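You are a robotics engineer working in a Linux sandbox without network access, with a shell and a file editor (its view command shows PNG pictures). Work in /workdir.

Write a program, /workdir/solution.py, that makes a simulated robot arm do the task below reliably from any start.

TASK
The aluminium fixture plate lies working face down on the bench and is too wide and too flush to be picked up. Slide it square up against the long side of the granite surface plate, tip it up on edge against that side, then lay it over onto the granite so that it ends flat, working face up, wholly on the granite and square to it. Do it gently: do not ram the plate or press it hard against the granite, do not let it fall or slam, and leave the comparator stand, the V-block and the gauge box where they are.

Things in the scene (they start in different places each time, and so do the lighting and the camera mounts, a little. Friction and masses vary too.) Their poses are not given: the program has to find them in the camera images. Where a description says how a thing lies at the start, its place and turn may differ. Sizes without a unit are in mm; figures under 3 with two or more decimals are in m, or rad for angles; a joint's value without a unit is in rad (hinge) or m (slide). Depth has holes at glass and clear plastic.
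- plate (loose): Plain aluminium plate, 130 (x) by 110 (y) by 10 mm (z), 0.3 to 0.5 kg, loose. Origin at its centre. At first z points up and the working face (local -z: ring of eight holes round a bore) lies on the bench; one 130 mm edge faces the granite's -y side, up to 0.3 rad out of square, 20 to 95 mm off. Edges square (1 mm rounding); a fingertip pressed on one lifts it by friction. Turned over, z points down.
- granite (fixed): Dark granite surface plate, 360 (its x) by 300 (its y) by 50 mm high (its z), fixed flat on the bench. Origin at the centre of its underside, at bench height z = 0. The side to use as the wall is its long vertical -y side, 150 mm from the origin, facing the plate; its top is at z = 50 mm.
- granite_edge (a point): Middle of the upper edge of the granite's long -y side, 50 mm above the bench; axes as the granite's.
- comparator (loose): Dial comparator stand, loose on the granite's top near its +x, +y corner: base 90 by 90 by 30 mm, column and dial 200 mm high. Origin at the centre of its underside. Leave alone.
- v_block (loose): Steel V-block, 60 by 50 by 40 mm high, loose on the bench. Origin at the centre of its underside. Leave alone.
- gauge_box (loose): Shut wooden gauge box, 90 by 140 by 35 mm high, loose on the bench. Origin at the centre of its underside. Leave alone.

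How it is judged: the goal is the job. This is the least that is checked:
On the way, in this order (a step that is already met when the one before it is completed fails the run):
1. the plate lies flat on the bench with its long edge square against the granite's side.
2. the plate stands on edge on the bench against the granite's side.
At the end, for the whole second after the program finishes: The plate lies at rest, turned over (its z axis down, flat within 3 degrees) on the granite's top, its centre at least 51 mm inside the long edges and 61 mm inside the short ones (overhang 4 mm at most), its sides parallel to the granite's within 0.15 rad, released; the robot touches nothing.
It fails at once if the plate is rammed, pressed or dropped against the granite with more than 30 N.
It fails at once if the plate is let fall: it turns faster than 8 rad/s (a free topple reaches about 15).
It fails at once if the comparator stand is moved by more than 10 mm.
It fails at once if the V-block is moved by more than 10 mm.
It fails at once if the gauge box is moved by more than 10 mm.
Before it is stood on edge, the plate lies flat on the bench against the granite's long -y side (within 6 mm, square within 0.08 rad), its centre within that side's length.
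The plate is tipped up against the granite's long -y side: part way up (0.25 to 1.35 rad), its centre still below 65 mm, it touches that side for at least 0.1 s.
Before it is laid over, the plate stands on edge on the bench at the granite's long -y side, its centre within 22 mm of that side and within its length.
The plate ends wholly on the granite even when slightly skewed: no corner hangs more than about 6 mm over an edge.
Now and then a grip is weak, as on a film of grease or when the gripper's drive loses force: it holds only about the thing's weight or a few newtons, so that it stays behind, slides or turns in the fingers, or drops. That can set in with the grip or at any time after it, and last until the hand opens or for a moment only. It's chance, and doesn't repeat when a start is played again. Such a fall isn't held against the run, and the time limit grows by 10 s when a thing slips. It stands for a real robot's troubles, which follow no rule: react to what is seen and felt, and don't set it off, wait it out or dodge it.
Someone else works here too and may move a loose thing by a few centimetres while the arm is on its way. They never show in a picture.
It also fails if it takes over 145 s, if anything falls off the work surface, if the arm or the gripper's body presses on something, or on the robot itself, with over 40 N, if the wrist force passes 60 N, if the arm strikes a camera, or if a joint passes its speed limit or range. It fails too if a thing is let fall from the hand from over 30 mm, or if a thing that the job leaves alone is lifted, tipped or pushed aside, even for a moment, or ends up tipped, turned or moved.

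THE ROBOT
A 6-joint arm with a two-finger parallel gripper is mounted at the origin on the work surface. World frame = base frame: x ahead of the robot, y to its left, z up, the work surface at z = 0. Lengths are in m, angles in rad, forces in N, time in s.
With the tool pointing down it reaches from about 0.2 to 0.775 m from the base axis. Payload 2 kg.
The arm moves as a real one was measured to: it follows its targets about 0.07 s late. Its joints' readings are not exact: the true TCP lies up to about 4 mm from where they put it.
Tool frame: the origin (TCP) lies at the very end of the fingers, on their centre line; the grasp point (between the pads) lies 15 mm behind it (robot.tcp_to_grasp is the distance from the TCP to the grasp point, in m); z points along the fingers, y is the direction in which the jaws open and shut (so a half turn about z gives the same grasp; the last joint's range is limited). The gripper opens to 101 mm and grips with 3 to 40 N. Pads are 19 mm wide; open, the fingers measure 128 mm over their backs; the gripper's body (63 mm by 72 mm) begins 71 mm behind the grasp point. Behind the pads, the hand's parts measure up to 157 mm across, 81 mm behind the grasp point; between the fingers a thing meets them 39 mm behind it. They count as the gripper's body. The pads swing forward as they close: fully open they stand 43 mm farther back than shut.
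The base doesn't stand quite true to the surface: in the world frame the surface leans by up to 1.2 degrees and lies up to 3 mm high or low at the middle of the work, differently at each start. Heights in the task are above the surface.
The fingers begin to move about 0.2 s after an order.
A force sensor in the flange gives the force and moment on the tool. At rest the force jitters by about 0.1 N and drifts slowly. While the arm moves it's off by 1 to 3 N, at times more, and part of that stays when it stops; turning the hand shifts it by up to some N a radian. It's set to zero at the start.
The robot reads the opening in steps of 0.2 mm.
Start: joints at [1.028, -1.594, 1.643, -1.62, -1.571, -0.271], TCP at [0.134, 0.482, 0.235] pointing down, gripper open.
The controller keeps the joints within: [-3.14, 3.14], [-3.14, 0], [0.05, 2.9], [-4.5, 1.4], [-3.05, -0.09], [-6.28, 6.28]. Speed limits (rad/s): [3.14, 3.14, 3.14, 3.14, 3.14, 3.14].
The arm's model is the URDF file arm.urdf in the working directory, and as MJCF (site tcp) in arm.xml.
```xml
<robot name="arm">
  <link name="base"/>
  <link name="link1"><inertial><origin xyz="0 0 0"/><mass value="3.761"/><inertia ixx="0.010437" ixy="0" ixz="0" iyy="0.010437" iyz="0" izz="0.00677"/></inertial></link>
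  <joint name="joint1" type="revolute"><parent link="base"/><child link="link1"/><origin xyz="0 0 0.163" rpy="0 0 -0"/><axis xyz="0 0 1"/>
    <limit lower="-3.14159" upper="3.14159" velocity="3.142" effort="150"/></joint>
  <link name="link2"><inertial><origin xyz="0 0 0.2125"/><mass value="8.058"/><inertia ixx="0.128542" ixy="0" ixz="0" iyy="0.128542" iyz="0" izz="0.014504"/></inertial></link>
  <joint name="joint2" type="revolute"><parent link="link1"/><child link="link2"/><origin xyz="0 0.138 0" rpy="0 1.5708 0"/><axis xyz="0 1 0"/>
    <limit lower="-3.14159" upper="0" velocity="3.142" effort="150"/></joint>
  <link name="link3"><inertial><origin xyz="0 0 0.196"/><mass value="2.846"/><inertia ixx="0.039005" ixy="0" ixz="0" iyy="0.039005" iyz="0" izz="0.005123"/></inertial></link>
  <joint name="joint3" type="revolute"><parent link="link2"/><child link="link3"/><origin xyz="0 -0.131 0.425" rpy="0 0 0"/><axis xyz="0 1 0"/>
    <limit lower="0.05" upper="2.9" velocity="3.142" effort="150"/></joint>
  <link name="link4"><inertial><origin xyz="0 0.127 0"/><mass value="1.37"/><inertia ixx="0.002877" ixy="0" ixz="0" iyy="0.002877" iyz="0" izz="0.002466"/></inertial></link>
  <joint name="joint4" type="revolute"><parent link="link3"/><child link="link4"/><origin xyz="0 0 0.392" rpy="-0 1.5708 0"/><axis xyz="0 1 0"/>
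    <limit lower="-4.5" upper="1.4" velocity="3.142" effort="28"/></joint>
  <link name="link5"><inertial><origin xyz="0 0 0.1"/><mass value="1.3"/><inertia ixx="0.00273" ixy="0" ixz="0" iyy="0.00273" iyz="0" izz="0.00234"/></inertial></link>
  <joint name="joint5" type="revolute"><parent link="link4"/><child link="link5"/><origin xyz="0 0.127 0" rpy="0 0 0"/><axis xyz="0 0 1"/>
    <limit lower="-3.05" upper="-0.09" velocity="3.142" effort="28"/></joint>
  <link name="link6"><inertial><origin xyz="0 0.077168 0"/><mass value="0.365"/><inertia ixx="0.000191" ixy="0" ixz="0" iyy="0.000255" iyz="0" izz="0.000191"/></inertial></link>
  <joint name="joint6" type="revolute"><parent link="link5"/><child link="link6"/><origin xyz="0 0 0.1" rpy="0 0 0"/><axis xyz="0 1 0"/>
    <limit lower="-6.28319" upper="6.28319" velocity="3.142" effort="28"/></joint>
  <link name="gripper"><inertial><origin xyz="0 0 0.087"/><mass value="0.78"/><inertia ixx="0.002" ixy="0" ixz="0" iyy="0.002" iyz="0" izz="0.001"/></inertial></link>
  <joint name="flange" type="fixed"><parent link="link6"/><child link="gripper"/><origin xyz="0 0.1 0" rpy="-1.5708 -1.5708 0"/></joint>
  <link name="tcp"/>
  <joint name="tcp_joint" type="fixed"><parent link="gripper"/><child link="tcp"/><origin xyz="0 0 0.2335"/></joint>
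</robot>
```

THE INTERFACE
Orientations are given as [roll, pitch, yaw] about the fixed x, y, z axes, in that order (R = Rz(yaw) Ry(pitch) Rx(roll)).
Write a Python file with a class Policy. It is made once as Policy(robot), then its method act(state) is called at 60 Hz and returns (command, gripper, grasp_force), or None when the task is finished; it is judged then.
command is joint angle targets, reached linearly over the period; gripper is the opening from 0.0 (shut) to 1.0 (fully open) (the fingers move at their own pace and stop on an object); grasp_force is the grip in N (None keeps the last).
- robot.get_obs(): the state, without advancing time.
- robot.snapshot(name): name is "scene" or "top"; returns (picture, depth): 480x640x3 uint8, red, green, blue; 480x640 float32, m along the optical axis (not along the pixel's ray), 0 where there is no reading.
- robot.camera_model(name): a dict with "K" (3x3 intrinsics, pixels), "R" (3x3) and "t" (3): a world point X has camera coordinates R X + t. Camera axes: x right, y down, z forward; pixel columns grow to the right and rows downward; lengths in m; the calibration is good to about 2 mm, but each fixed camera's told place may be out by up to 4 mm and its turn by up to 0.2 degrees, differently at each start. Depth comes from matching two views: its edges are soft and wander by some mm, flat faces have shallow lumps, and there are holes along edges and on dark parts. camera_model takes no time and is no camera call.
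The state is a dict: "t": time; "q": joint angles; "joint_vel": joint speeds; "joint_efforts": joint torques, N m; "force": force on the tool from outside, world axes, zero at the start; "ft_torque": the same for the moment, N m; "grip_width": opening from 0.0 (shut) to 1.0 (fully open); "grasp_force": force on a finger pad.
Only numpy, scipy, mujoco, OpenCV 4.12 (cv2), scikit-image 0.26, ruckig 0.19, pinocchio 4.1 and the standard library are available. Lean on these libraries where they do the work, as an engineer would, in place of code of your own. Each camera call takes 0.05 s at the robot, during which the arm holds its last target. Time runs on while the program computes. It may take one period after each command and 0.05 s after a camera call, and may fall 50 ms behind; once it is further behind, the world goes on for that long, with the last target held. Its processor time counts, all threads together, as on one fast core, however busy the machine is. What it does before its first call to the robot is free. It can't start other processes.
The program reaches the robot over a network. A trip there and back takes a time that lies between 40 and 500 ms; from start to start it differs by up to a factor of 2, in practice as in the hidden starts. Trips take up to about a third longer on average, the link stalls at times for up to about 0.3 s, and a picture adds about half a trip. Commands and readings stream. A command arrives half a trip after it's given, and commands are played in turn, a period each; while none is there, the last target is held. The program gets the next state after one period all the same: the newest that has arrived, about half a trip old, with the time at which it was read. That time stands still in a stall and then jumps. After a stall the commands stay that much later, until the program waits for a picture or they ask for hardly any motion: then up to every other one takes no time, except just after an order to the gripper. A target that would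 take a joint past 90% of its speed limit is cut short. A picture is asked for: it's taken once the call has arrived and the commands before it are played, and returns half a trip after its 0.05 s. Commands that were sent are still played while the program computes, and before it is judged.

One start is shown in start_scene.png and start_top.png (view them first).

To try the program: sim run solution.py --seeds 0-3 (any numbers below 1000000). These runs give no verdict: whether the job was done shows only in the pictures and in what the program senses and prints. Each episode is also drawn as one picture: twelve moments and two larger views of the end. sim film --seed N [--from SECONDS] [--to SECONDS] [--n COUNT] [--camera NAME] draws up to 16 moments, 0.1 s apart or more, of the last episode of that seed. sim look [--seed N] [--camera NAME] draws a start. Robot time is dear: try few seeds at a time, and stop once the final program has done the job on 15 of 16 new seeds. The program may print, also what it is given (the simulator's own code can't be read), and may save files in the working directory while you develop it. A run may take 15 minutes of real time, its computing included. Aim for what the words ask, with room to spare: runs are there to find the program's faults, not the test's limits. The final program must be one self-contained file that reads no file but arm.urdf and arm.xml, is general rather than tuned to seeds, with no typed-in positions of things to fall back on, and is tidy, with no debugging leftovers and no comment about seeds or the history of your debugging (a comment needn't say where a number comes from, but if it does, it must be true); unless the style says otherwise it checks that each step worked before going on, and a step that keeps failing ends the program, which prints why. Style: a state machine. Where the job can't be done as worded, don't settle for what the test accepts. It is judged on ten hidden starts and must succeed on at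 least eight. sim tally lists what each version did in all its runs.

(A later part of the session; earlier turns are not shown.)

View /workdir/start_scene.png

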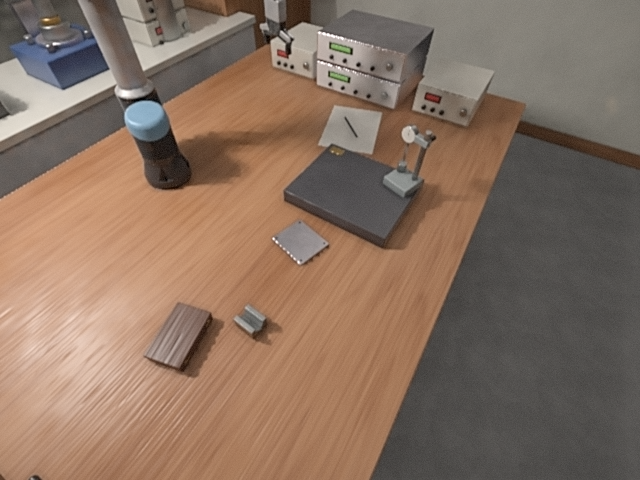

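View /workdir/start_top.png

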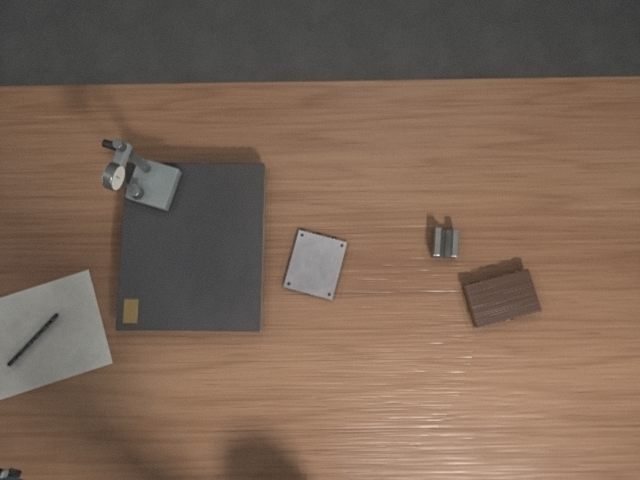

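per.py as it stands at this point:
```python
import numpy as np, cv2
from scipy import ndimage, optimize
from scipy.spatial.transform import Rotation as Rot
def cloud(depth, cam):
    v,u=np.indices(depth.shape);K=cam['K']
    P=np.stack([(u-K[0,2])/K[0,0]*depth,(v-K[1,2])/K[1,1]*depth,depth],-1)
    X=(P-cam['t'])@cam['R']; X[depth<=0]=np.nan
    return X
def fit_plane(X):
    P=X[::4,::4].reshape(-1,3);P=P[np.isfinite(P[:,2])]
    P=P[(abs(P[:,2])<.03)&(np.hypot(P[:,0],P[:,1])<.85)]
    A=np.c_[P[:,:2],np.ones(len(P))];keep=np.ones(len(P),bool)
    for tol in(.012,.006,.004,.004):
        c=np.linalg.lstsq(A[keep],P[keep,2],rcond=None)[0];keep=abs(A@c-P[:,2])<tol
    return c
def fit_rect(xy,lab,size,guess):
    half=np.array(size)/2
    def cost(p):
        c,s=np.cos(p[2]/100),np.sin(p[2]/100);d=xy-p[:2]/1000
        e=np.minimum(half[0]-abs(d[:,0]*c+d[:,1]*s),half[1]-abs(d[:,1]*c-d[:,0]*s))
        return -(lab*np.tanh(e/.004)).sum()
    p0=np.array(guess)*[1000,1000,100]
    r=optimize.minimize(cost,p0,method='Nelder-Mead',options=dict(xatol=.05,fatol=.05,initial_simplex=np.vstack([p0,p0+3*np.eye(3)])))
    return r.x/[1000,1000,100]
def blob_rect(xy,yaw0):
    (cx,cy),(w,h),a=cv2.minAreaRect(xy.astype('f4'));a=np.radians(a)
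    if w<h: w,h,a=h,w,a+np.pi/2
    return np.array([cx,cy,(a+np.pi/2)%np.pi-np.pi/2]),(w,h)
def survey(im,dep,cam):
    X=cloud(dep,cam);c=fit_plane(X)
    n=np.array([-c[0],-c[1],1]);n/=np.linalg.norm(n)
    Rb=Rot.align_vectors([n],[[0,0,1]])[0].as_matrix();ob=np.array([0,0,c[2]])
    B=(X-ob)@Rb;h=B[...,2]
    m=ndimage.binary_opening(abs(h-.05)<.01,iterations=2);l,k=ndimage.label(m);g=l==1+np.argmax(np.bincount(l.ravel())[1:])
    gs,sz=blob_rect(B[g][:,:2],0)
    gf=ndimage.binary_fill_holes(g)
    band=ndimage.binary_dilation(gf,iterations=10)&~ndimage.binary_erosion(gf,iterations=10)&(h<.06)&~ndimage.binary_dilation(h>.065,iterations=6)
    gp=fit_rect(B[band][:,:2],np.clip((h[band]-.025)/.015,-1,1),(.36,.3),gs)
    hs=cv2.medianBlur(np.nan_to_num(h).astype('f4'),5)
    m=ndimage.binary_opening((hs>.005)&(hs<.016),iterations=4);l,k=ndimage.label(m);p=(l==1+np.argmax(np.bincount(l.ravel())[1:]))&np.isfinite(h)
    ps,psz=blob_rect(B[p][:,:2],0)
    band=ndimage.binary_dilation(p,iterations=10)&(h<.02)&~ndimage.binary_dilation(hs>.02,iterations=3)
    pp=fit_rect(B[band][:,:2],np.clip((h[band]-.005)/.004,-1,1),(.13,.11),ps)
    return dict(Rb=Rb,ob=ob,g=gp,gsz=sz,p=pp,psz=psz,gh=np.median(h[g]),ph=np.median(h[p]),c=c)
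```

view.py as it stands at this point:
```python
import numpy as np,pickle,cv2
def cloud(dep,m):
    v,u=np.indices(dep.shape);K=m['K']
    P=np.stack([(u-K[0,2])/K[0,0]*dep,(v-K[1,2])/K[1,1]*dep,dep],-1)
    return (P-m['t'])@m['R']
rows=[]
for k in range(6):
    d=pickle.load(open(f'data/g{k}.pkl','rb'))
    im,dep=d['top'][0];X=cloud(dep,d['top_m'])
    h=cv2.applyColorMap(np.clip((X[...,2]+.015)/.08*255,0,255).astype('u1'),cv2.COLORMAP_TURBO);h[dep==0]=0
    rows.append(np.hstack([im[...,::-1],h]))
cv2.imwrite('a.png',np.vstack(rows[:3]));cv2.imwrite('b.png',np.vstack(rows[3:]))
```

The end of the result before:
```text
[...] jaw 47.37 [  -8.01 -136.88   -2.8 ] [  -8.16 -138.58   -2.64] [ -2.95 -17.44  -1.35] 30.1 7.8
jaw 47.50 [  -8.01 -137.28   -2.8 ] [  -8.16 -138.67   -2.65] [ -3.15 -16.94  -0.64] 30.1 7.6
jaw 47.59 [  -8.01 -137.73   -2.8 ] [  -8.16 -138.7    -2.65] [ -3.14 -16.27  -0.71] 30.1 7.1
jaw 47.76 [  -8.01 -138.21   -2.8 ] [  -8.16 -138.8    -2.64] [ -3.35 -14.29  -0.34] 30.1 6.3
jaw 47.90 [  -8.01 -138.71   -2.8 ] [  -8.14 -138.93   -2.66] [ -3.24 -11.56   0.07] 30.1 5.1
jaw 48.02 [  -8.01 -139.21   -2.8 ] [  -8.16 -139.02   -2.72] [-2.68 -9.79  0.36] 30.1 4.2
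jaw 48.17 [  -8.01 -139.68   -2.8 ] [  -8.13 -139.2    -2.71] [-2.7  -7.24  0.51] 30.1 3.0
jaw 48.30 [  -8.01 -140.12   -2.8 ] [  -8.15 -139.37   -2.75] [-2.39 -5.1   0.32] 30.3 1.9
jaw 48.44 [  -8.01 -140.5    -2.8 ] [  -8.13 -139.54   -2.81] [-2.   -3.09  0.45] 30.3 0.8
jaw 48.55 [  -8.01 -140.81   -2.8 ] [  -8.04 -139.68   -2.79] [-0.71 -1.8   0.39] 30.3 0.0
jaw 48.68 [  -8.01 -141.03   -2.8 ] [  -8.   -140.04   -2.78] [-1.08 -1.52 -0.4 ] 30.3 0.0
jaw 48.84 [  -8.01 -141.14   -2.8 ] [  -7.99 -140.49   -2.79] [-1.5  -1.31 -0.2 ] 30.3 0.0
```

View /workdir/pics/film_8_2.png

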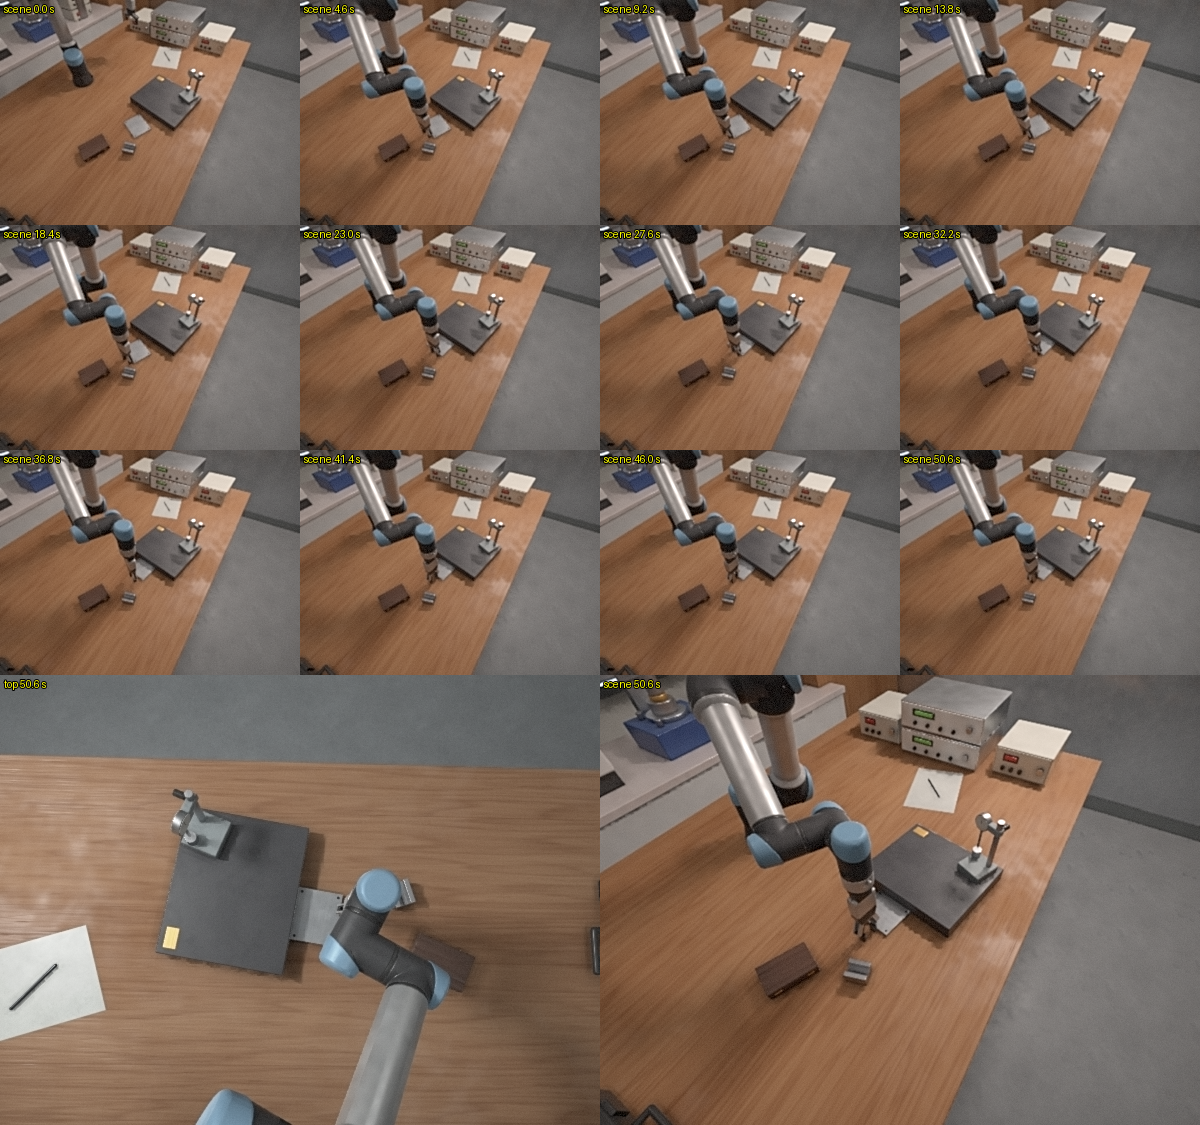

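```bash
cd /workdir; cat > solution.py <<'E'
"""Turn the fixture plate over onto the granite surface plate.

    survey -> approach -> slide -> tip_up -> grip -> lift -> carry -> lay_down -> push_in

The plate is slid against the granite's side and tipped up by fingertip friction.  It is then
stood on the granite, half a turn round, and lowered on one finger so that its free edge ends
beyond the granite's edge: the finger sinks past the granite, and the plate is supported until it
lies flat.  Last it is pushed wholly onto the granite.  A step that fails leads back to `survey`,
which looks at how the plate lies and picks the step to go on with.

Positions are in the wall frame: origin at the foot of the middle of the granite's -y side,
x along that side, y into the granite, z up from the bench.  Units are m, rad, N and s.
"""
from collections import Counter, namedtuple

import cv2
import mujoco
import numpy as np
from scipy import ndimage, optimize
from scipy.interpolate import BPoly
from scipy.spatial.transform import Rotation

DT = 1 / 60
X, Y, Z = np.eye(3)

# The things.
PLATE_LENGTH, PLATE_WIDTH, PLATE_THICK, PLATE_ROUNDING = 0.130, 0.110, 0.010, 0.001
GRANITE_LENGTH, GRANITE_WIDTH, GRANITE_TOP = 0.360, 0.300, 0.050

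# The hand.
FULL_OPENING = 0.101
PAD_HALF_WIDTH = 0.0095
FINGER_THICK = 0.0135
FINGER_LINK, FINGER_LINK_SHUT = 0.055, 0.0576    # swinging link: length, sine of its angle when shut
JAWS_ALONG_WALL = np.array([[0., 1, 0], [1, 0, 0], [0, 0, -1]])
COMPLIANCE_Y, COMPLIANCE_Z = 0.21e-3, 0.065e-3   # m/N at the fingertips

# The method.
PUSH_OPENING, CLEAR_OPENING, LOOSE_OPENING, FORK_OPENING = 0.036, 0.036, 0.013, 0.030
TIP_CLEARANCE = 0.002       # fingertips above the surface while they push
HOVER = 0.035
GRIP_DEPTH, GRIP_FORCE = 0.047, 25.0
CARRY_CLEARANCE = 0.004
FORK_DEPTH, FORK_TILT = 0.014, np.radians(60)
OVERHANG = 0.026            # of the plate when it has just been laid down
FINAL_INSET = 0.030         # of the plate from the granite's edge at the end
MAX_FAILURES = 3

Flat = namedtuple("Flat", "x y yaw")


class StepFailed(Exception):
    """A step did not work; the plate is to be looked at afresh."""


class CannotGoOn(Exception):
    """The job cannot be finished from here."""


def rot(axis, angle):
    return Rotation.from_rotvec(axis * angle).as_matrix()


def ease(duration):
    """Progress from 0 to 1, one value a period, starting and ending at rest."""
    n = max(2, round(duration / DT))
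    return (1 - np.cos(np.pi * np.arange(1, n + 1) / n)) / 2


def tip_setback(opening):
    """How far the fingertips stand behind the TCP at this opening."""
    sine = FINGER_LINK_SHUT + opening / (2 * FINGER_LINK)
    return FINGER_LINK * (np.sqrt(1 - FINGER_LINK_SHUT ** 2) - np.sqrt(1 - sine ** 2))


class Frame:
    """A frame, given by its axes and origin in the world."""

    def __init__(self, axes, origin):
        self.axes, self.origin = axes, origin

    def to_world(self, p):
        return p @ self.axes.T + self.origin

    def from_world(self, p):
        return (p - self.origin) @ self.axes


class Kinematics:
    def __init__(self):
        self.model = mujoco.MjModel.from_xml_path("arm.xml")
        self.data = mujoco.MjData(self.model)
        self.site = self.model.site("tcp").id

    def forward(self, q):
        self.data.qpos[:] = q
        mujoco.mj_kinematics(self.model, self.data)
        return (self.data.site_xpos[self.site].copy(),
                self.data.site_xmat[self.site].reshape(3, 3).copy())

    def inverse(self, position, axes, q):
        q, jac = np.array(q), np.zeros((6, 6))
        for _ in range(60):
            p, r = self.forward(q)
            error = np.r_[position - p, Rotation.from_matrix(axes @ r.T).as_rotvec()]
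            if np.abs(error).max() < 1e-6:
                if np.all((q > self.model.jnt_range[:, 0]) & (q < self.model.jnt_range[:, 1])):
                    return q
                break
            mujoco.mj_comPos(self.model, self.data)
            mujoco.mj_jacSite(self.model, self.data, jac[:3], jac[3:], self.site)
            step = np.linalg.solve(jac.T @ jac + 1e-6 * np.eye(6), jac.T @ error)
            q += step * min(1.0, 0.3 / np.abs(step).max())
        raise CannotGoOn("a pose is out of the arm's reach")


# ---------------------------------------------------------------------------------- vision

def depth_to_world(depth, camera):
    """The world point of every pixel, NaN where there is no reading."""
    rows, cols = np.indices(depth.shape)
    k = camera["K"]
    depth = np.where(depth > 0, depth, np.nan)
    points = np.stack([(cols - k[0, 2]) / k[0, 0] * depth, (rows - k[1, 2]) / k[1, 1] * depth, depth], -1)
    return (points - camera["t"]) @ camera["R"]


def project(points, camera):
    pixels = (points @ camera["R"].T + camera["t"]) @ camera["K"].T
    return pixels[:, :2] / pixels[:, 2:]


def grow(mask, pixels):
    return cv2.dilate(mask.astype(np.uint8), np.ones((2 * pixels + 1,) * 2, np.uint8)) > 0


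def depth_inside(xy, pose, size):
    """How far points lie inside a rectangle (negative outside)."""
    local = (xy - pose[:2]) @ rot(Z, pose[2])[:2, :2]
    return (np.array(size) / 2 - np.abs(local)).min(axis=1)


def fit_rectangle(xy, votes, size, guess):
    """The pose of a rectangle that takes in the positive votes and leaves out the negative ones."""
    unit = np.array([0.003, 0.003, 0.03])
    result = optimize.minimize(
        lambda s: -votes @ np.tanh(depth_inside(xy, guess + s * unit, size) / 0.004),
        np.zeros(3), method="Nelder-Mead",
        options=dict(xatol=0.02, fatol=0.05, initial_simplex=np.vstack([np.zeros(3), np.eye(3)])))
    return guess + result.x * unit


def find_wall_frame(world):
    """The wall frame as one camera has it, from the bench's plane and the granite's outline."""
    sample = world[::4, ::4].reshape(-1, 3)
    sample = sample[(np.abs(sample[:, 2]) < 0.035) & (np.hypot(sample[:, 0], sample[:, 1]) < 0.85)]
    terms, keep = np.c_[sample[:, :2], np.ones(len(sample))], slice(None)
    for tolerance in (0.012, 0.006, 0.004, 0.004):
        plane = np.linalg.lstsq(terms[keep], sample[keep, 2], rcond=None)[0]
        keep = np.abs(terms @ plane - sample[:, 2]) < tolerance
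    bench = Frame(Rotation.align_vectors([[-plane[0], -plane[1], 1]], [Z])[0].as_matrix(), plane[2] * Z)

    points = bench.from_world(world)
    height = points[..., 2]
    level = np.abs(height - GRANITE_TOP) < 0.01
    labels, count = ndimage.label(ndimage.binary_opening(level, iterations=2))
    if count == 0:
        raise StepFailed("the granite is not in sight")
    top = labels == 1 + np.argmax(np.bincount(labels.ravel())[1:])
    centre, sides, angle = cv2.minAreaRect(points[top][:, :2].astype(np.float32))
    if not np.allclose(sorted(sides), (GRANITE_WIDTH, GRANITE_LENGTH), atol=0.035):
        raise StepFailed("the granite's outline is not clear")
    long_side = np.radians(angle) + (np.pi / 2 if sides[0] < sides[1] else 0)
    top = ndimage.binary_fill_holes(top)
    rim = grow(top, 8) & grow(~top, 8) & (height < 0.06) & ~grow(height > 0.065, 5)
    x, y, yaw = fit_rectangle(points[rim][:, :2], np.clip((height[rim] - GRANITE_TOP / 2) / 0.015, -1, 1),
                              (GRANITE_LENGTH, GRANITE_WIDTH),
                              np.r_[centre, (long_side + np.pi / 2) % np.pi - np.pi / 2])
    foot = np.array([x, y, 0]) - rot(Z, yaw) @ Y * GRANITE_WIDTH / 2
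    return Frame(bench.axes @ rot(Z, yaw), bench.to_world(foot))


def over_granite(points, margin=0.0):
    return ((np.abs(points[..., 0]) < GRANITE_LENGTH / 2 + margin)
            & (np.abs(points[..., 1] - GRANITE_WIDTH / 2) < GRANITE_WIDTH / 2 + margin))


class View:
    """One picture, with its pixels as points in the wall frame and the arm blanked out."""

    def __init__(self, picture, world, camera, frame, hand_boxes):
        self.picture, self.camera, self.frame = picture, camera, frame
        self.points = frame.from_world(world)
        arm = grow(self.points[..., 2] > 0.27, 5).astype(np.uint8)
        for corners in hand_boxes:
            cv2.fillConvexPoly(arm, cv2.convexHull(project(corners, camera).astype(np.int32)), 1)
        remote = (np.abs(self.points[..., :2]) > 0.45).any(axis=-1) | (self.points[..., 2] < -0.02)
        self.points[(arm > 0) | remote] = np.nan

    def between(self, low, high):
        height = self.points[..., 2]
        return self.points[(height > low) & (height < high)]

    def flat_votes(self, level):
        """Places that speak for (+1) or against (-1) the plate lying there on this level."""
        above = self.points[..., 2] - level
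        usable = (above < 0.018) & ~grow(above > 0.022, 3)
        if level == 0:
            usable &= ~over_granite(self.points, 0.006)
        return self.points[usable][:, :2], np.clip((above[usable] - PLATE_THICK / 2) / 0.004, -1, 1)


def find_flat_plate(views, level):
    """The plate lying flat on the bench (level 0) or on the granite, or None."""
    xy, votes = (np.concatenate(part) for part in zip(*(view.flat_votes(level) for view in views)))
    size, cell = (PLATE_LENGTH, PLATE_WIDTH), 0.005
    edges = np.arange(-0.45, 0.4501, cell)
    centres = edges[:-1] + cell / 2
    counts = np.histogram2d(*xy.T, bins=(edges, edges))[0]
    grid = np.histogram2d(*xy.T, bins=(edges, edges), weights=votes)[0] / np.maximum(counts, 1)
    if level == 0:
        grid[over_granite(np.stack(np.meshgrid(centres, centres, indexing="ij"), -1))] = -1
    offsets = np.mgrid[-18:19, -18:19].reshape(2, -1).T * cell
    best, guess = -np.inf, None
    for yaw in np.arange(-np.pi / 2, np.pi / 2, np.pi / 36):
        kernel = np.clip(depth_inside(offsets, np.array([0, 0, yaw]), size) / cell + 0.5, 0, 1)
        score = cv2.filter2D(grid, -1, kernel.reshape(37, 37)) / kernel.sum()
        i, j = np.unravel_index(np.argmax(score), score.shape)
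        if score[i, j] > best:
            best, guess = score[i, j], np.array([centres[i], centres[j], yaw])
    if best < 0.4:
        return None
    rim = np.abs(depth_inside(xy, guess, size)) < 0.02
    return Flat(*fit_rectangle(xy[rim], votes[rim], size, guess))


def find_standing_plate(views, level, y):
    """The x of the plate's centre if it stands on this level, along the wall at about y, or None."""
    points = np.concatenate([view.between(level + 0.062, level + 0.098) for view in views])
    points = points[(np.abs(points[:, 1] - y) < 0.016) & (np.abs(points[:, 0]) < GRANITE_LENGTH / 2 + 0.05)]
    if len(points) < 80:
        return None
    low, high = np.percentile(points[:, 0], [1, 99])
    return (low + high) / 2 if abs(high - low - PLATE_LENGTH) < 0.03 else None


def clearance(obstacles, x, y, half_x, half_y):
    """Distance from an upright box to the obstacles, a few stray points apart."""
    distances = np.linalg.norm(np.maximum(np.abs(obstacles[:, :2] - (x, y)) - (half_x, half_y), 0), axis=1)
    return np.partition(distances, 5)[5] if len(distances) > 5 else np.inf


def behind(plate, x):
    """The y at which the pushing fingers, centred on x, would just touch the flat plate."""
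    corners = np.array([[-1, -1], [1, -1], [1, 1], [-1, 1], [-1, -1]]) * (PLATE_LENGTH / 2, PLATE_WIDTH / 2)
    corners = corners @ rot(Z, plate.yaw)[:2, :2].T + plate[:2]
    outline = np.linspace(corners[:-1], corners[1:], 100).reshape(-1, 2)
    in_line = np.abs(outline[:, 0] - x) < PUSH_OPENING / 2 + FINGER_THICK + 0.005
    return outline[in_line, 1].min() - PAD_HALF_WIDTH


# ---------------------------------------------------------------------------------- paths

def tipping_point(angle):
    """Where the fingertips' spot on the plate's far edge is as the plate tips up in the corner."""
    r = PLATE_ROUNDING
    pivot = np.array([0, -r - (PLATE_THICK - 2 * r) * np.sin(angle), r])
    return pivot + rot(X, -angle) @ np.array([0, r - PLATE_WIDTH, TIP_CLEARANCE - r])


def fork_position(foot, lean, tilt, opening):
    """The TCP for which the plate, leaning to -y about the edge `foot`, rests on the lower pad."""
    upper_edge = foot + rot(X, lean) @ Z * PLATE_WIDTH
    return upper_edge + rot(X, tilt) @ np.array([0, opening / 2, -FORK_DEPTH - tip_setback(opening)])


class Policy:
    def __init__(self, robot):
        self.kinematics = Kinematics()
        self.robot = robot
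        self.state = robot.get_obs()
        self.q = np.array(self.state["q"])
        self.opening = PUSH_OPENING
        self.position, self.yaw, self.tilt = None, 0.0, 0.0    # the TCP's target
        self.frame = None           # the wall frame as the arm has it, refined by touch
        self.camera_frames = {}     # the wall frame as each camera has it
        self.views, self.first_views = [], []
        self.plate = None           # while it lies flat
        self.plate_x = None         # while it stands
        self.step = "locate"
        self.machine = self.run()

    def act(self, state):
        self.state = state
        try:
            next(self.machine)
        except StopIteration:
            return None
        return self.q.copy(), self.opening / FULL_OPENING, GRIP_FORCE

    def run(self):
        """The state machine: each step is a generator that returns the name of the next."""
        failures = Counter()
        try:
            while self.step != "done":
                try:
                    self.step = yield from getattr(self, self.step)()
                except StepFailed as reason:
                    failures[self.step] += 1
                    print(f"{self.state['t']:.1f} s: {self.step} failed: {reason}")
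                    if failures[self.step] >= MAX_FAILURES:
                        raise CannotGoOn(f"{self.step} keeps failing: {reason}")
                    self.step = "survey" if self.frame else "locate"
            print(f"{self.state['t']:.1f} s: done, the plate lies face up on the granite")
        except CannotGoOn as reason:
            print(f"{self.state['t']:.1f} s: giving up: {reason}")

    # ------------------------------------------------------------------------------ sensing

    def measured_position(self):
        return self.frame.from_world(self.kinematics.forward(self.state["q"])[0])

    def measured_opening(self):
        return self.state["grip_width"] * FULL_OPENING

    def wrist_force(self):
        return self.state["force"] @ self.frame.axes

    def finger_load(self):
        """The sum of the contact forces on the two fingertips."""
        return 2 * self.state["grasp_force"]

    def holding(self):
        return abs(self.measured_opening() - PLATE_THICK) < 0.003

    def hand_boxes(self):
        """The corners, in the world, of boxes that enclose fingertips, links and body."""
        position, axes = self.kinematics.forward(self.q)
        gap = self.measured_opening() / 2
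        signs = np.array([[x, y, 0] for x in (-1, 1) for y in (-1, 1)])
        return [np.vstack([signs * (half_x, half_y, 0) - Z * back for back in ends]) @ axes.T + position
                for half_x, half_y, ends in ((0.017, gap + 0.022, (-0.006, 0.035)),
                                             (0.020, gap + 0.038, (0.030, 0.095)),
                                             (0.055, 0.055, (0.085, 0.340)))]

    def look(self, names=("top", "scene")):
        self.views = []
        for name in names:
            picture, depth = self.robot.snapshot(name)
            camera = self.robot.camera_model(name)
            world = depth_to_world(depth, camera)
            if name not in self.camera_frames:
                self.camera_frames[name] = find_wall_frame(world)
            self.views.append(View(picture, world, camera, self.camera_frames[name], self.hand_boxes()))

    def obstacles(self, low, high):
        """Points between two heights, as seen now and before the arm hid any of them."""
        return np.concatenate([view.between(low, high) for view in self.views + self.first_views])

    def shift_frame(self, shift):
        """Move the wall frame to where touch has found it."""
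        self.frame = Frame(self.frame.axes, self.frame.to_world(shift))
        self.position = self.position - shift

    # ------------------------------------------------------------------------------ motion

    def joints_for(self, position, yaw, tilt):
        axes = self.frame.axes @ rot(X, tilt) @ rot(Z, yaw) @ JAWS_ALONG_WALL
        return self.kinematics.inverse(self.frame.to_world(position), axes, self.q)

    def aim(self, position, yaw=None, tilt=None):
        self.position = np.array(position, float)
        self.yaw = self.yaw if yaw is None else yaw
        self.tilt = self.tilt if tilt is None else tilt
        self.q = self.joints_for(self.position, self.yaw, self.tilt)

    def at_height(self, x, y, tip_height):
        """The TCP of an upright hand whose fingertips are at this height."""
        return np.array([x, y, tip_height - tip_setback(self.opening)])

    def wait(self, duration):
        for _ in range(round(duration / DT)):
            yield

    def wait_until(self, condition, limit):
        for _ in range(round(limit / DT)):
            if condition():
                return True
            yield
        return False

    def arrive(self, tolerance=0.0004):
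        """Wait until the delayed readings show the hand at its target."""
        yield from self.wait_until(
            lambda: np.linalg.norm(self.measured_position() - self.position) < tolerance, 1.2)

    def set_jaws(self, opening):
        self.opening = opening
        if not (yield from self.wait_until(lambda: abs(self.measured_opening() - opening) < 0.001, 3.0)):
            raise StepFailed("the jaws do not reach their opening")

    def move(self, position, yaw=None, tilt=None, speed=0.12, turn_rate=1.2):
        """Move in a straight line, at these mean speeds."""
        start = np.r_[self.position, self.yaw, self.tilt]
        change = np.r_[position, self.yaw if yaw is None else yaw, self.tilt if tilt is None else tilt] - start
        distance = np.linalg.norm(change[:3])
        for s in ease(max(distance / speed, np.abs(change[3:]).max() / turn_rate, 2.5 * distance ** 0.5)):
            pose = start + s * change
            self.aim(pose[:3], *pose[3:])
            yield

    def feel(self, direction, travel, lead, touching):
        """Creep along a direction until `touching()`, and say whether that came to pass.

        The target never leads the last measured position by more than `lead`, which bounds the
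        force however late the readings are.
        """
        end = self.position @ direction + travel
        for _ in range(round((3.0 + 1.5 * travel / lead) / DT)):
            if touching():
                return True
            reached, target = self.measured_position() @ direction, self.position @ direction
            if reached > end - 0.0003:
                return False
            advance = min(reached + lead - target, end - target, 2.2 * lead * DT)
            self.aim(self.position + direction * max(advance, 0))
            yield
        return touching()

    def resisted(self, direction, force):
        """A test for the wrist meeting this much more force, against a direction, than it does now."""
        zero = self.wrist_force()
        return lambda: (zero - self.wrist_force()) @ direction > force

    def touch_down(self, tip_height):
        """Lower the fingertips onto a surface at about this height; returns the height felt."""
        yield from self.move(self.at_height(*self.position[:2], tip_height + 0.011), speed=0.04)
        if not (yield from self.feel(-Z, 0.025, 0.0015, lambda: self.finger_load() > 1.5)):
            raise StepFailed("the fingertips find no surface")
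        return self.measured_position()[2] + tip_setback(self.opening)

    # ------------------------------------------------------------------------------ steps

    def locate(self):
        """Find the granite and the plate, and fly over the comparator to behind the plate."""
        self.look()
        self.first_views = self.views
        self.plate = find_flat_plate(self.views, 0)
        if self.plate is None:
            raise StepFailed("the plate is not in sight")
        frames, weights = [self.camera_frames[name] for name in ("top", "scene")], [0.6, 0.4]
        self.frame = Frame(Rotation.from_matrix([f.axes for f in frames]).mean(weights).as_matrix(),
                           np.average([f.origin for f in frames], axis=0, weights=weights))

        goal = self.at_height(self.plate.x, behind(self.plate, self.plate.x) - 0.012, 0.07)
        start = self.measured_position()
        knots = [self.q] + [self.joints_for(p, 0, 0) for p in (start + 0.16 * Z, goal + 0.4 * Z, goal)]
        path = BPoly(np.array(knots)[:, None, :], [0, 1])
        for s in ease(3.0):
            self.q = path(s)
            yield
        self.aim(goal, 0, 0)
        return "approach"

    def survey(self):
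        """Let go, draw back, and choose the next step from how the plate lies."""
        self.opening = CLEAR_OPENING
        yield from self.wait(0.5)
        yield from self.move(self.position + rot(X, self.tilt) @ Z * 0.06)
        yield from self.move([self.position[0], self.position[1], max(self.position[2], 0.19)])
        for place in (self.position, np.array([-0.2, -0.25, 0.22])):
            yield from self.move(place, yaw=0, tilt=0, speed=0.2)
            self.look()
            self.plate_x = find_standing_plate(self.views, 0, -PLATE_THICK)
            if self.plate_x is not None:
                return "grip"
            self.plate = find_flat_plate(self.views, GRANITE_TOP)
            if self.plate is not None:
                return "push_in"
            self.plate = find_flat_plate(self.views, 0)
            if self.plate is not None:
                return "approach"
        raise StepFailed("the plate neither lies flat nor stands at the granite's side")

    def approach(self):
        """Set the fingertips down behind the plate, which someone may have moved meanwhile."""
        self.opening = PUSH_OPENING
        for _ in range(4):
            spot = self.pushing_spot()
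            over = self.plate[:2] if spot is None else spot
            yield from self.move(self.at_height(*over, 0.06), yaw=0, speed=0.2)
            seen = self.plate
            self.look()
            self.plate = find_flat_plate(self.views, 0)
            if self.plate is None:
                raise StepFailed("the plate is not in sight")
            if np.hypot(self.plate.x - seen.x, self.plate.y - seen.y) < 0.015:
                break
        else:
            raise StepFailed("the plate does not stay put")
        spot = self.pushing_spot()
        if spot is None:
            return "drag"
        yield from self.move(self.at_height(*spot, 0.055))
        height = yield from self.touch_down(0)
        self.shift_frame(height * Z)
        yield from self.move(self.at_height(*spot, TIP_CLEARANCE + 0.001))
        return "slide"

    def pushing_spot(self):
        """A free place for the fingers behind the plate, or None."""
        obstacles = self.obstacles(0.022, 0.047)
        obstacles = obstacles[obstacles[:, 1] < -0.11]
        for gap, shift in ((0.014, 0), (0.010, 0), (0.010, -0.012), (0.010, 0.012)):
            x = self.plate.x + shift
            y = behind(self.plate, x) - gap
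            if clearance(obstacles, x, y, PUSH_OPENING / 2 + 0.025, 0.011) > 0.010:
                return x, y
        return None

    def drag(self):
        """Make room behind the plate by dragging it towards the granite with fingers on its top."""
        raise StepFailed("no room")
        yield

    def slide(self):
        """Push the plate until it lies square against the granite's side."""
        x, against = self.position[0], -PLATE_WIDTH - PAD_HALF_WIDTH
        early = 0.010 + 0.5 * PLATE_LENGTH * abs(np.sin(self.plate.yaw))
        if self.position[1] < against - early:
            yield from self.move([x, against - early, self.position[2]], speed=0.03)
        if not (yield from self.feel(Y, early + 0.014, 0.0028, lambda: self.finger_load() > 6.0)):
            raise StepFailed("the fingers meet no resistance at the granite")
        contact = self.measured_position()[1] - 0.0003
        yield from self.wait(0.4)
        yield from self.move([x, contact - 0.003, self.position[2]])
        self.look()
        self.plate = find_flat_plate(self.views, 0)
        if self.plate is None or abs(self.plate.y + PLATE_WIDTH / 2) > 0.006 or abs(self.plate.yaw) > 0.07:
            raise StepFailed("the plate does not lie square against the granite")
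        self.shift_frame((contact - against) * Y)
        return "tip_up"

    def tip_up(self):
        """Press on the plate's far edge and lead it up in an arc, keeping the pressure steady."""
        yield from self.move(self.at_height(self.plate.x, self.position[1], TIP_CLEARANCE), speed=0.03)
        to_tcp = -PAD_HALF_WIDTH * Y - tip_setback(self.opening) * Z + self.plate.x * X
        angle, rate, correction = 0.0, 0.0, 0.0
        for tick in range(round(40 / DT)):
            wanted = np.interp(angle, [0, 0.8, 1.35, np.pi / 2], [13, 12, 9, 6])
            outward = rot(X, -angle) @ -Y
            give = np.array([0, COMPLIANCE_Y, COMPLIANCE_Z]) * outward
            target = tipping_point(angle) + to_tcp - wanted * give - correction * outward
            if tick == 0:
                yield from self.move(target, speed=0.006)
                yield from self.wait(0.7)
            self.aim(target)
            yield
            error = wanted - self.finger_load()
            correction += 0.7 * error * (give @ outward) * DT
            if angle > 0.05 and self.finger_load() < 0.5:
                raise StepFailed("the fingers lost the plate's edge")
            goal_rate = 0.12 * np.clip(1.5 - abs(error) / 3, 0, 1)
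            rate += np.clip(goal_rate - rate, -0.5 * DT, 0.15 * DT)
            angle += rate * DT
            if angle > np.radians(90):
                break
        else:
            raise StepFailed("the pressure on the plate does not settle")
        yield from self.wait(1.0)
        yield from self.move(self.position + 0.002 * Z, speed=0.003)
        yield from self.move(self.at_height(self.plate.x, -PLATE_THICK / 2, PLATE_WIDTH + 0.025))
        self.plate_x = self.plate.x
        return "grip"

    def grip(self):
        """Check that the plate stands at the granite's side, and grip it from above."""
        self.opening = CLEAR_OPENING
        y = -PLATE_THICK / 2 - 0.001
        yield from self.move(self.at_height(self.plate_x, y, PLATE_WIDTH + 0.025), yaw=np.pi / 2, speed=0.2)
        self.look(["scene"])
        self.plate_x = find_standing_plate(self.views, 0, -PLATE_THICK)
        if self.plate_x is None:
            raise StepFailed("the plate does not stand at the granite's side")
        yield from self.move([self.plate_x, y, self.position[2]])
        yield from self.move([self.plate_x, y, PLATE_WIDTH - GRIP_DEPTH], speed=0.06)
        self.opening = 0.0
        yield from self.wait_until(lambda: self.measured_opening() < PLATE_THICK + 0.001, 3.0)
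        yield from self.wait(0.3)
        if not self.holding():
            raise StepFailed("the jaws did not close on the plate")
        return "lift"

    def lift(self):
        """Raise the plate's foot just above the granite and feel it over the edge."""
        gripped = self.position
        yield from self.move(gripped + [0, -0.001, GRANITE_TOP + CARRY_CLEARANCE], speed=0.04)
        yield from self.arrive()
        if not self.holding():
            raise StepFailed("the plate slipped out of the fingers")
        if (yield from self.feel(Y, 0.010, 0.0025, self.resisted(Y, 4.0))):
            yield from self.move([gripped[0], gripped[1], self.position[2]], speed=0.02)
            yield from self.arrive()
            yield from self.feel(-Z, GRANITE_TOP + CARRY_CLEARANCE, 0.0015, self.resisted(-Z, 4.0))
            raise StepFailed("the plate slid down in the fingers")
        return "carry"

    def carry(self):
        """Stand the plate on the granite, half a turn round, with its working face to +y."""
        y = PLATE_WIDTH - OVERHANG + PLATE_THICK / 2
        stand = self.obstacles(GRANITE_TOP + 0.02, 0.26)
        stand = stand[over_granite(stand, 0.03) & (stand[:, 1] > 0.03)]
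        places = sorted(np.arange(-0.09, 0.091, 0.005), key=lambda x: abs(x - self.plate_x))
        free = [x for x in places if clearance(stand, x, y, 0, 0) > PLATE_LENGTH / 2 + 0.035]
        if not free:
            raise CannotGoOn("there is no room for the plate on the granite")
        yield from self.move([free[0], y, self.position[2]], speed=0.06)
        if not self.holding():
            raise StepFailed("the plate slipped out of the fingers")
        yield from self.move(self.position - (CARRY_CLEARANCE - 0.002) * Z, yaw=-np.pi / 2, turn_rate=1.0)
        yield from self.arrive(0.0002)
        yield from self.wait(0.3)
        yield from self.feel(-Z, 0.004, 0.0006, self.resisted(-Z, 3.0))
        yield from self.set_jaws(CLEAR_OPENING)
        self.plate_x = free[0]
        return "lay_down"

    def lay_down(self):
        """Lean the plate onto the lower of two slack fingers and lower it flat."""
        foot = np.array([self.plate_x, PLATE_WIDTH - OVERHANG, GRANITE_TOP])
        play = (LOOSE_OPENING - PLATE_THICK) / 2 * Y
        yield from self.move(fork_position(foot, 0, 0, LOOSE_OPENING) - play, speed=0.05)
        self.look(["scene"])
        x = find_standing_plate(self.views, GRANITE_TOP, foot[1])
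        if x is None:
            raise StepFailed("the plate does not stand on the granite")
        yield from self.set_jaws(LOOSE_OPENING)

        leaning = np.radians(22)
        for s in ease(2.0):
            self.aim(fork_position(foot, s * leaning, s * leaning, LOOSE_OPENING) - (1 - s) * play, tilt=s * leaning)
            yield
        self.opening = FORK_OPENING
        yield from self.wait(0.2)
        yield from self.move(fork_position(foot, leaning, leaning, FORK_OPENING), speed=0.02)
        for s in ease(5.5):
            lean = leaning + s * (np.radians(92) - leaning)
            tilt = leaning + (FORK_TILT - leaning) * (1 - (1 - s) ** 1.8)
            self.aim(fork_position(foot, lean, tilt, FORK_OPENING), tilt=tilt)
            yield
        yield from self.arrive()
        yield from self.feel(-Z, 0.004, 0.0015, lambda: self.finger_load() < 0.3)
        yield from self.move(self.position - 0.035 * Y, speed=0.04)
        yield from self.move(self.position + 0.035 * Z)
        self.plate = Flat(x, PLATE_WIDTH / 2 - OVERHANG, 0.0)
        return "push_in"

    def push_in(self):
        """Push the plate wholly onto the granite and square to it, and check the result."""
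        self.opening = PUSH_OPENING
        above = GRANITE_TOP + HOVER
        yield from self.move(self.at_height(self.plate.x, behind(self.plate, self.plate.x) - 0.02, above), yaw=0, tilt=0)
        self.look()
        self.plate = find_flat_plate(self.views, GRANITE_TOP)
        if self.plate is None:
            raise StepFailed("the plate does not lie flat on the granite")
        x, y = self.plate.x, behind(self.plate, self.plate.x) - 0.010
        yield from self.move(self.at_height(x, y, above))
        yield from self.move(self.at_height(x, y, GRANITE_TOP + 0.0035), speed=0.05)
        yield from self.move([x, FINAL_INSET - PAD_HALF_WIDTH, self.position[2]], speed=0.025)
        yield from self.move(self.position - 0.008 * Y)
        yield from self.move(self.position + [0, -0.09, 0.10], speed=0.15)
        self.look()
        self.plate = find_flat_plate(self.views, GRANITE_TOP)
        if self.plate is None or abs(self.plate.yaw) > 0.08 or self.plate.y < PLATE_WIDTH / 2 + 0.012:
            raise StepFailed("the plate does not lie square and wholly on the granite")
        return "done"
E
cat > devtail.py <<'E'

import pickle as _pk
_Base=Policy
class _Rob:
    def __init__(s,r): s.r=r; s.snaps=[]; s.owner=None
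    def __getattr__(s,n): return getattr(s.r,n)
    def snapshot(s,n):
        o=s.r.snapshot(n); s.snaps.append(dict(name=n,pic=o[0],depth=o[1],cam=s.r.camera_model(n),boxes=s.owner.hand_boxes(),step=s.owner.step,t=s.owner.state['t'])); return o
_ff=find_flat_plate;_fs=find_standing_plate
def find_flat_plate(v,l):
    r=_ff(v,l);print('   flat',l,None if r is None else np.round(np.array(r)*[1e3,1e3,1],3));return r
def find_standing_plate(v,l,y):
    r=_fs(v,l,y);print('   standing',l,None if r is None else round(r*1e3,1));return r
class Policy(_Base):
    def __init__(s,r):
        rr=_Rob(r);rr.owner=s;super().__init__(rr);s.log=[];s.last=None
    def shift_frame(s,sh):
        print('   shift',np.round(sh*1e3,2));super().shift_frame(sh)
    def act(s,st):
        out=super().act(st)
        if s.step!=s.last: print('%.1f'%st['t'],s.step);s.last=s.step
        if s.frame and s.position is not None:
            s.log.append(dict(step=s.step,t=st['t'],cmd=s.position.copy(),qc=s.q.copy(),q=st['q'],p=s.measured_position(),f=s.wrist_force(),fw=st['force'],load=s.finger_load(),w=s.measured_opening(),tilt=s.tilt,yaw=s.yaw))
        if out is None:
            n='data/run_%05d.pkl'%(abs(s.robot.snaps[0]['cam']['t'][1])*1e7%1e5);print(n,'origin',s.frame and s.frame.origin.round(3))
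            _pk.dump(dict(log=s.log,snaps=s.robot.snaps,frames={k:(f.axes,f.origin) for k,f in s.camera_frames.items()},frame=s.frame and (s.frame.axes,s.frame.origin)),open(n,'wb'))
        return out
E
cat > t2.py <<'E'
from solution import *
import pickle,time
for k in range(6):
    d=pickle.load(open(f'data/g{k}.pkl','rb'));vs=[];t=time.time()
    for n in('top','scene'):
        w=depth_to_world(d[n][0][1],d[n+'_m']);vs.append(View(None,w,d[n+'_m'],find_wall_frame(w),[]))
    t1=time.time();r=find_flat_plate(vs,0);t2=time.time()
    print(np.round(r,4),np.round(find_flat_plate(vs[:1],0),4),np.round(find_flat_plate(vs[1:],0),4),find_flat_plate(vs,.05),find_standing_plate(vs,0,-.01),round(t1-t,2),round(t2-t1,2))
E
python t2.py && cat solution.py devtail.py > dev.py && sim run dev.py --seeds 2
```

```text
[-0.0387 -0.1256 -0.1825] [-0.0389 -0.126  -0.1858] [-0.0381 -0.1246 -0.1731] None None 0.14 0.09
[-0.008  -0.1095 -0.2545] [-0.0079 -0.1102 -0.2473] [-0.0082 -0.1085 -0.263 ] None None 0.12 0.09
[ 0.0052 -0.1006  0.1535] [ 0.0055 -0.101   0.1609] [ 0.0046 -0.0995  0.1293] None None 0.12 0.09
[-0.026  -0.1266 -0.0473] [-0.0281 -0.1269 -0.04  ] [-0.0228 -0.1262 -0.0641] None None 0.11 0.09
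[-0.043  -0.1297 -0.2623] [-0.0442 -0.13   -0.2689] [-0.0398 -0.1292 -0.2481] None None 0.11 0.09
[-0.0099 -0.1295 -0.1944] [-0.0107 -0.1302 -0.1969] [-0.0079 -0.1279 -0.1907] None None 0.11 0.09
seed 2: ran (128.43 s, 1.51 s of it while the program computed)
  peaks (forces smoothed over 0.04 s; joint_speed as a share of its limit): {'wrist_N': 24.86, 'joint_speed': 0.59}
  printed:
       flat 0 [  -8.006 -109.471   -0.253]
    0.0 locate
    4.2 approach
       flat 0 [  -8.299 -110.572   -0.254]
       shift [-0.   -0.   -0.23]
    11.6 slide
       flat 0 [-26.401 -34.805   0.042]
    19.0 s: slide failed: the plate does not lie square against the granite
    19.0 survey
       standing 0 None
       flat 0.05 None
       flat 0 [-2.5817e+01 -5.3979e+01  1.0000e-02]
    22.6 approach
       flat 0 [-2.4343e+01 -5.3321e+01 -1.1000e-02]
       shift [-0.   -0.   -0.27]
    32.3 slide
       flat 0 [-2.5758e+01 -5.1475e+01  6.0000e-03]
       shift [ -0.   -13.04  -0.  ]
    33.0 tip_up
    76.0 s: tip_up failed: the pressure on the plate does not settle
    76.0 survey
       standing 0 None
       flat 0.05 None
       flat 0 [-2.3823e+01 -6.5291e+01 -1.4000e-02]
    77.5 approach
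       flat 0 [-2.3065e+01 -6.5748e+01 -7.0000e-03]
       shift [0.   0.   0.02]
    86.8 slide
       flat 0 [-2.3646e+01 -5.2136e+01 -8.0000e-03]
       shift [ 0.   10.67  0.  ]
    92.4 tip_up
    113.7 grip
       standing 0 None
    115.0 s: grip failed: the plate does not stand at the granite's side
    115.0 survey
       standing 0 -21.8
    117.9 grip
       standing 0 None
    120.5 s: grip failed: the plate does not stand at the granite's side
    120.5 survey
       standing 0 -27.0
    123.6 grip
       standing 0 None
    126.1 s: grip failed: the plate does not stand at the granite's side
    126.1 s: giving up: grip keeps failing: the plate does not stand at the granite's side
    data/run_29059.pkl origin [ 0.609 -0.018  0.002]
seed 2 drawn, picture: /workdir/pics/film_9_2.png
1 run
```

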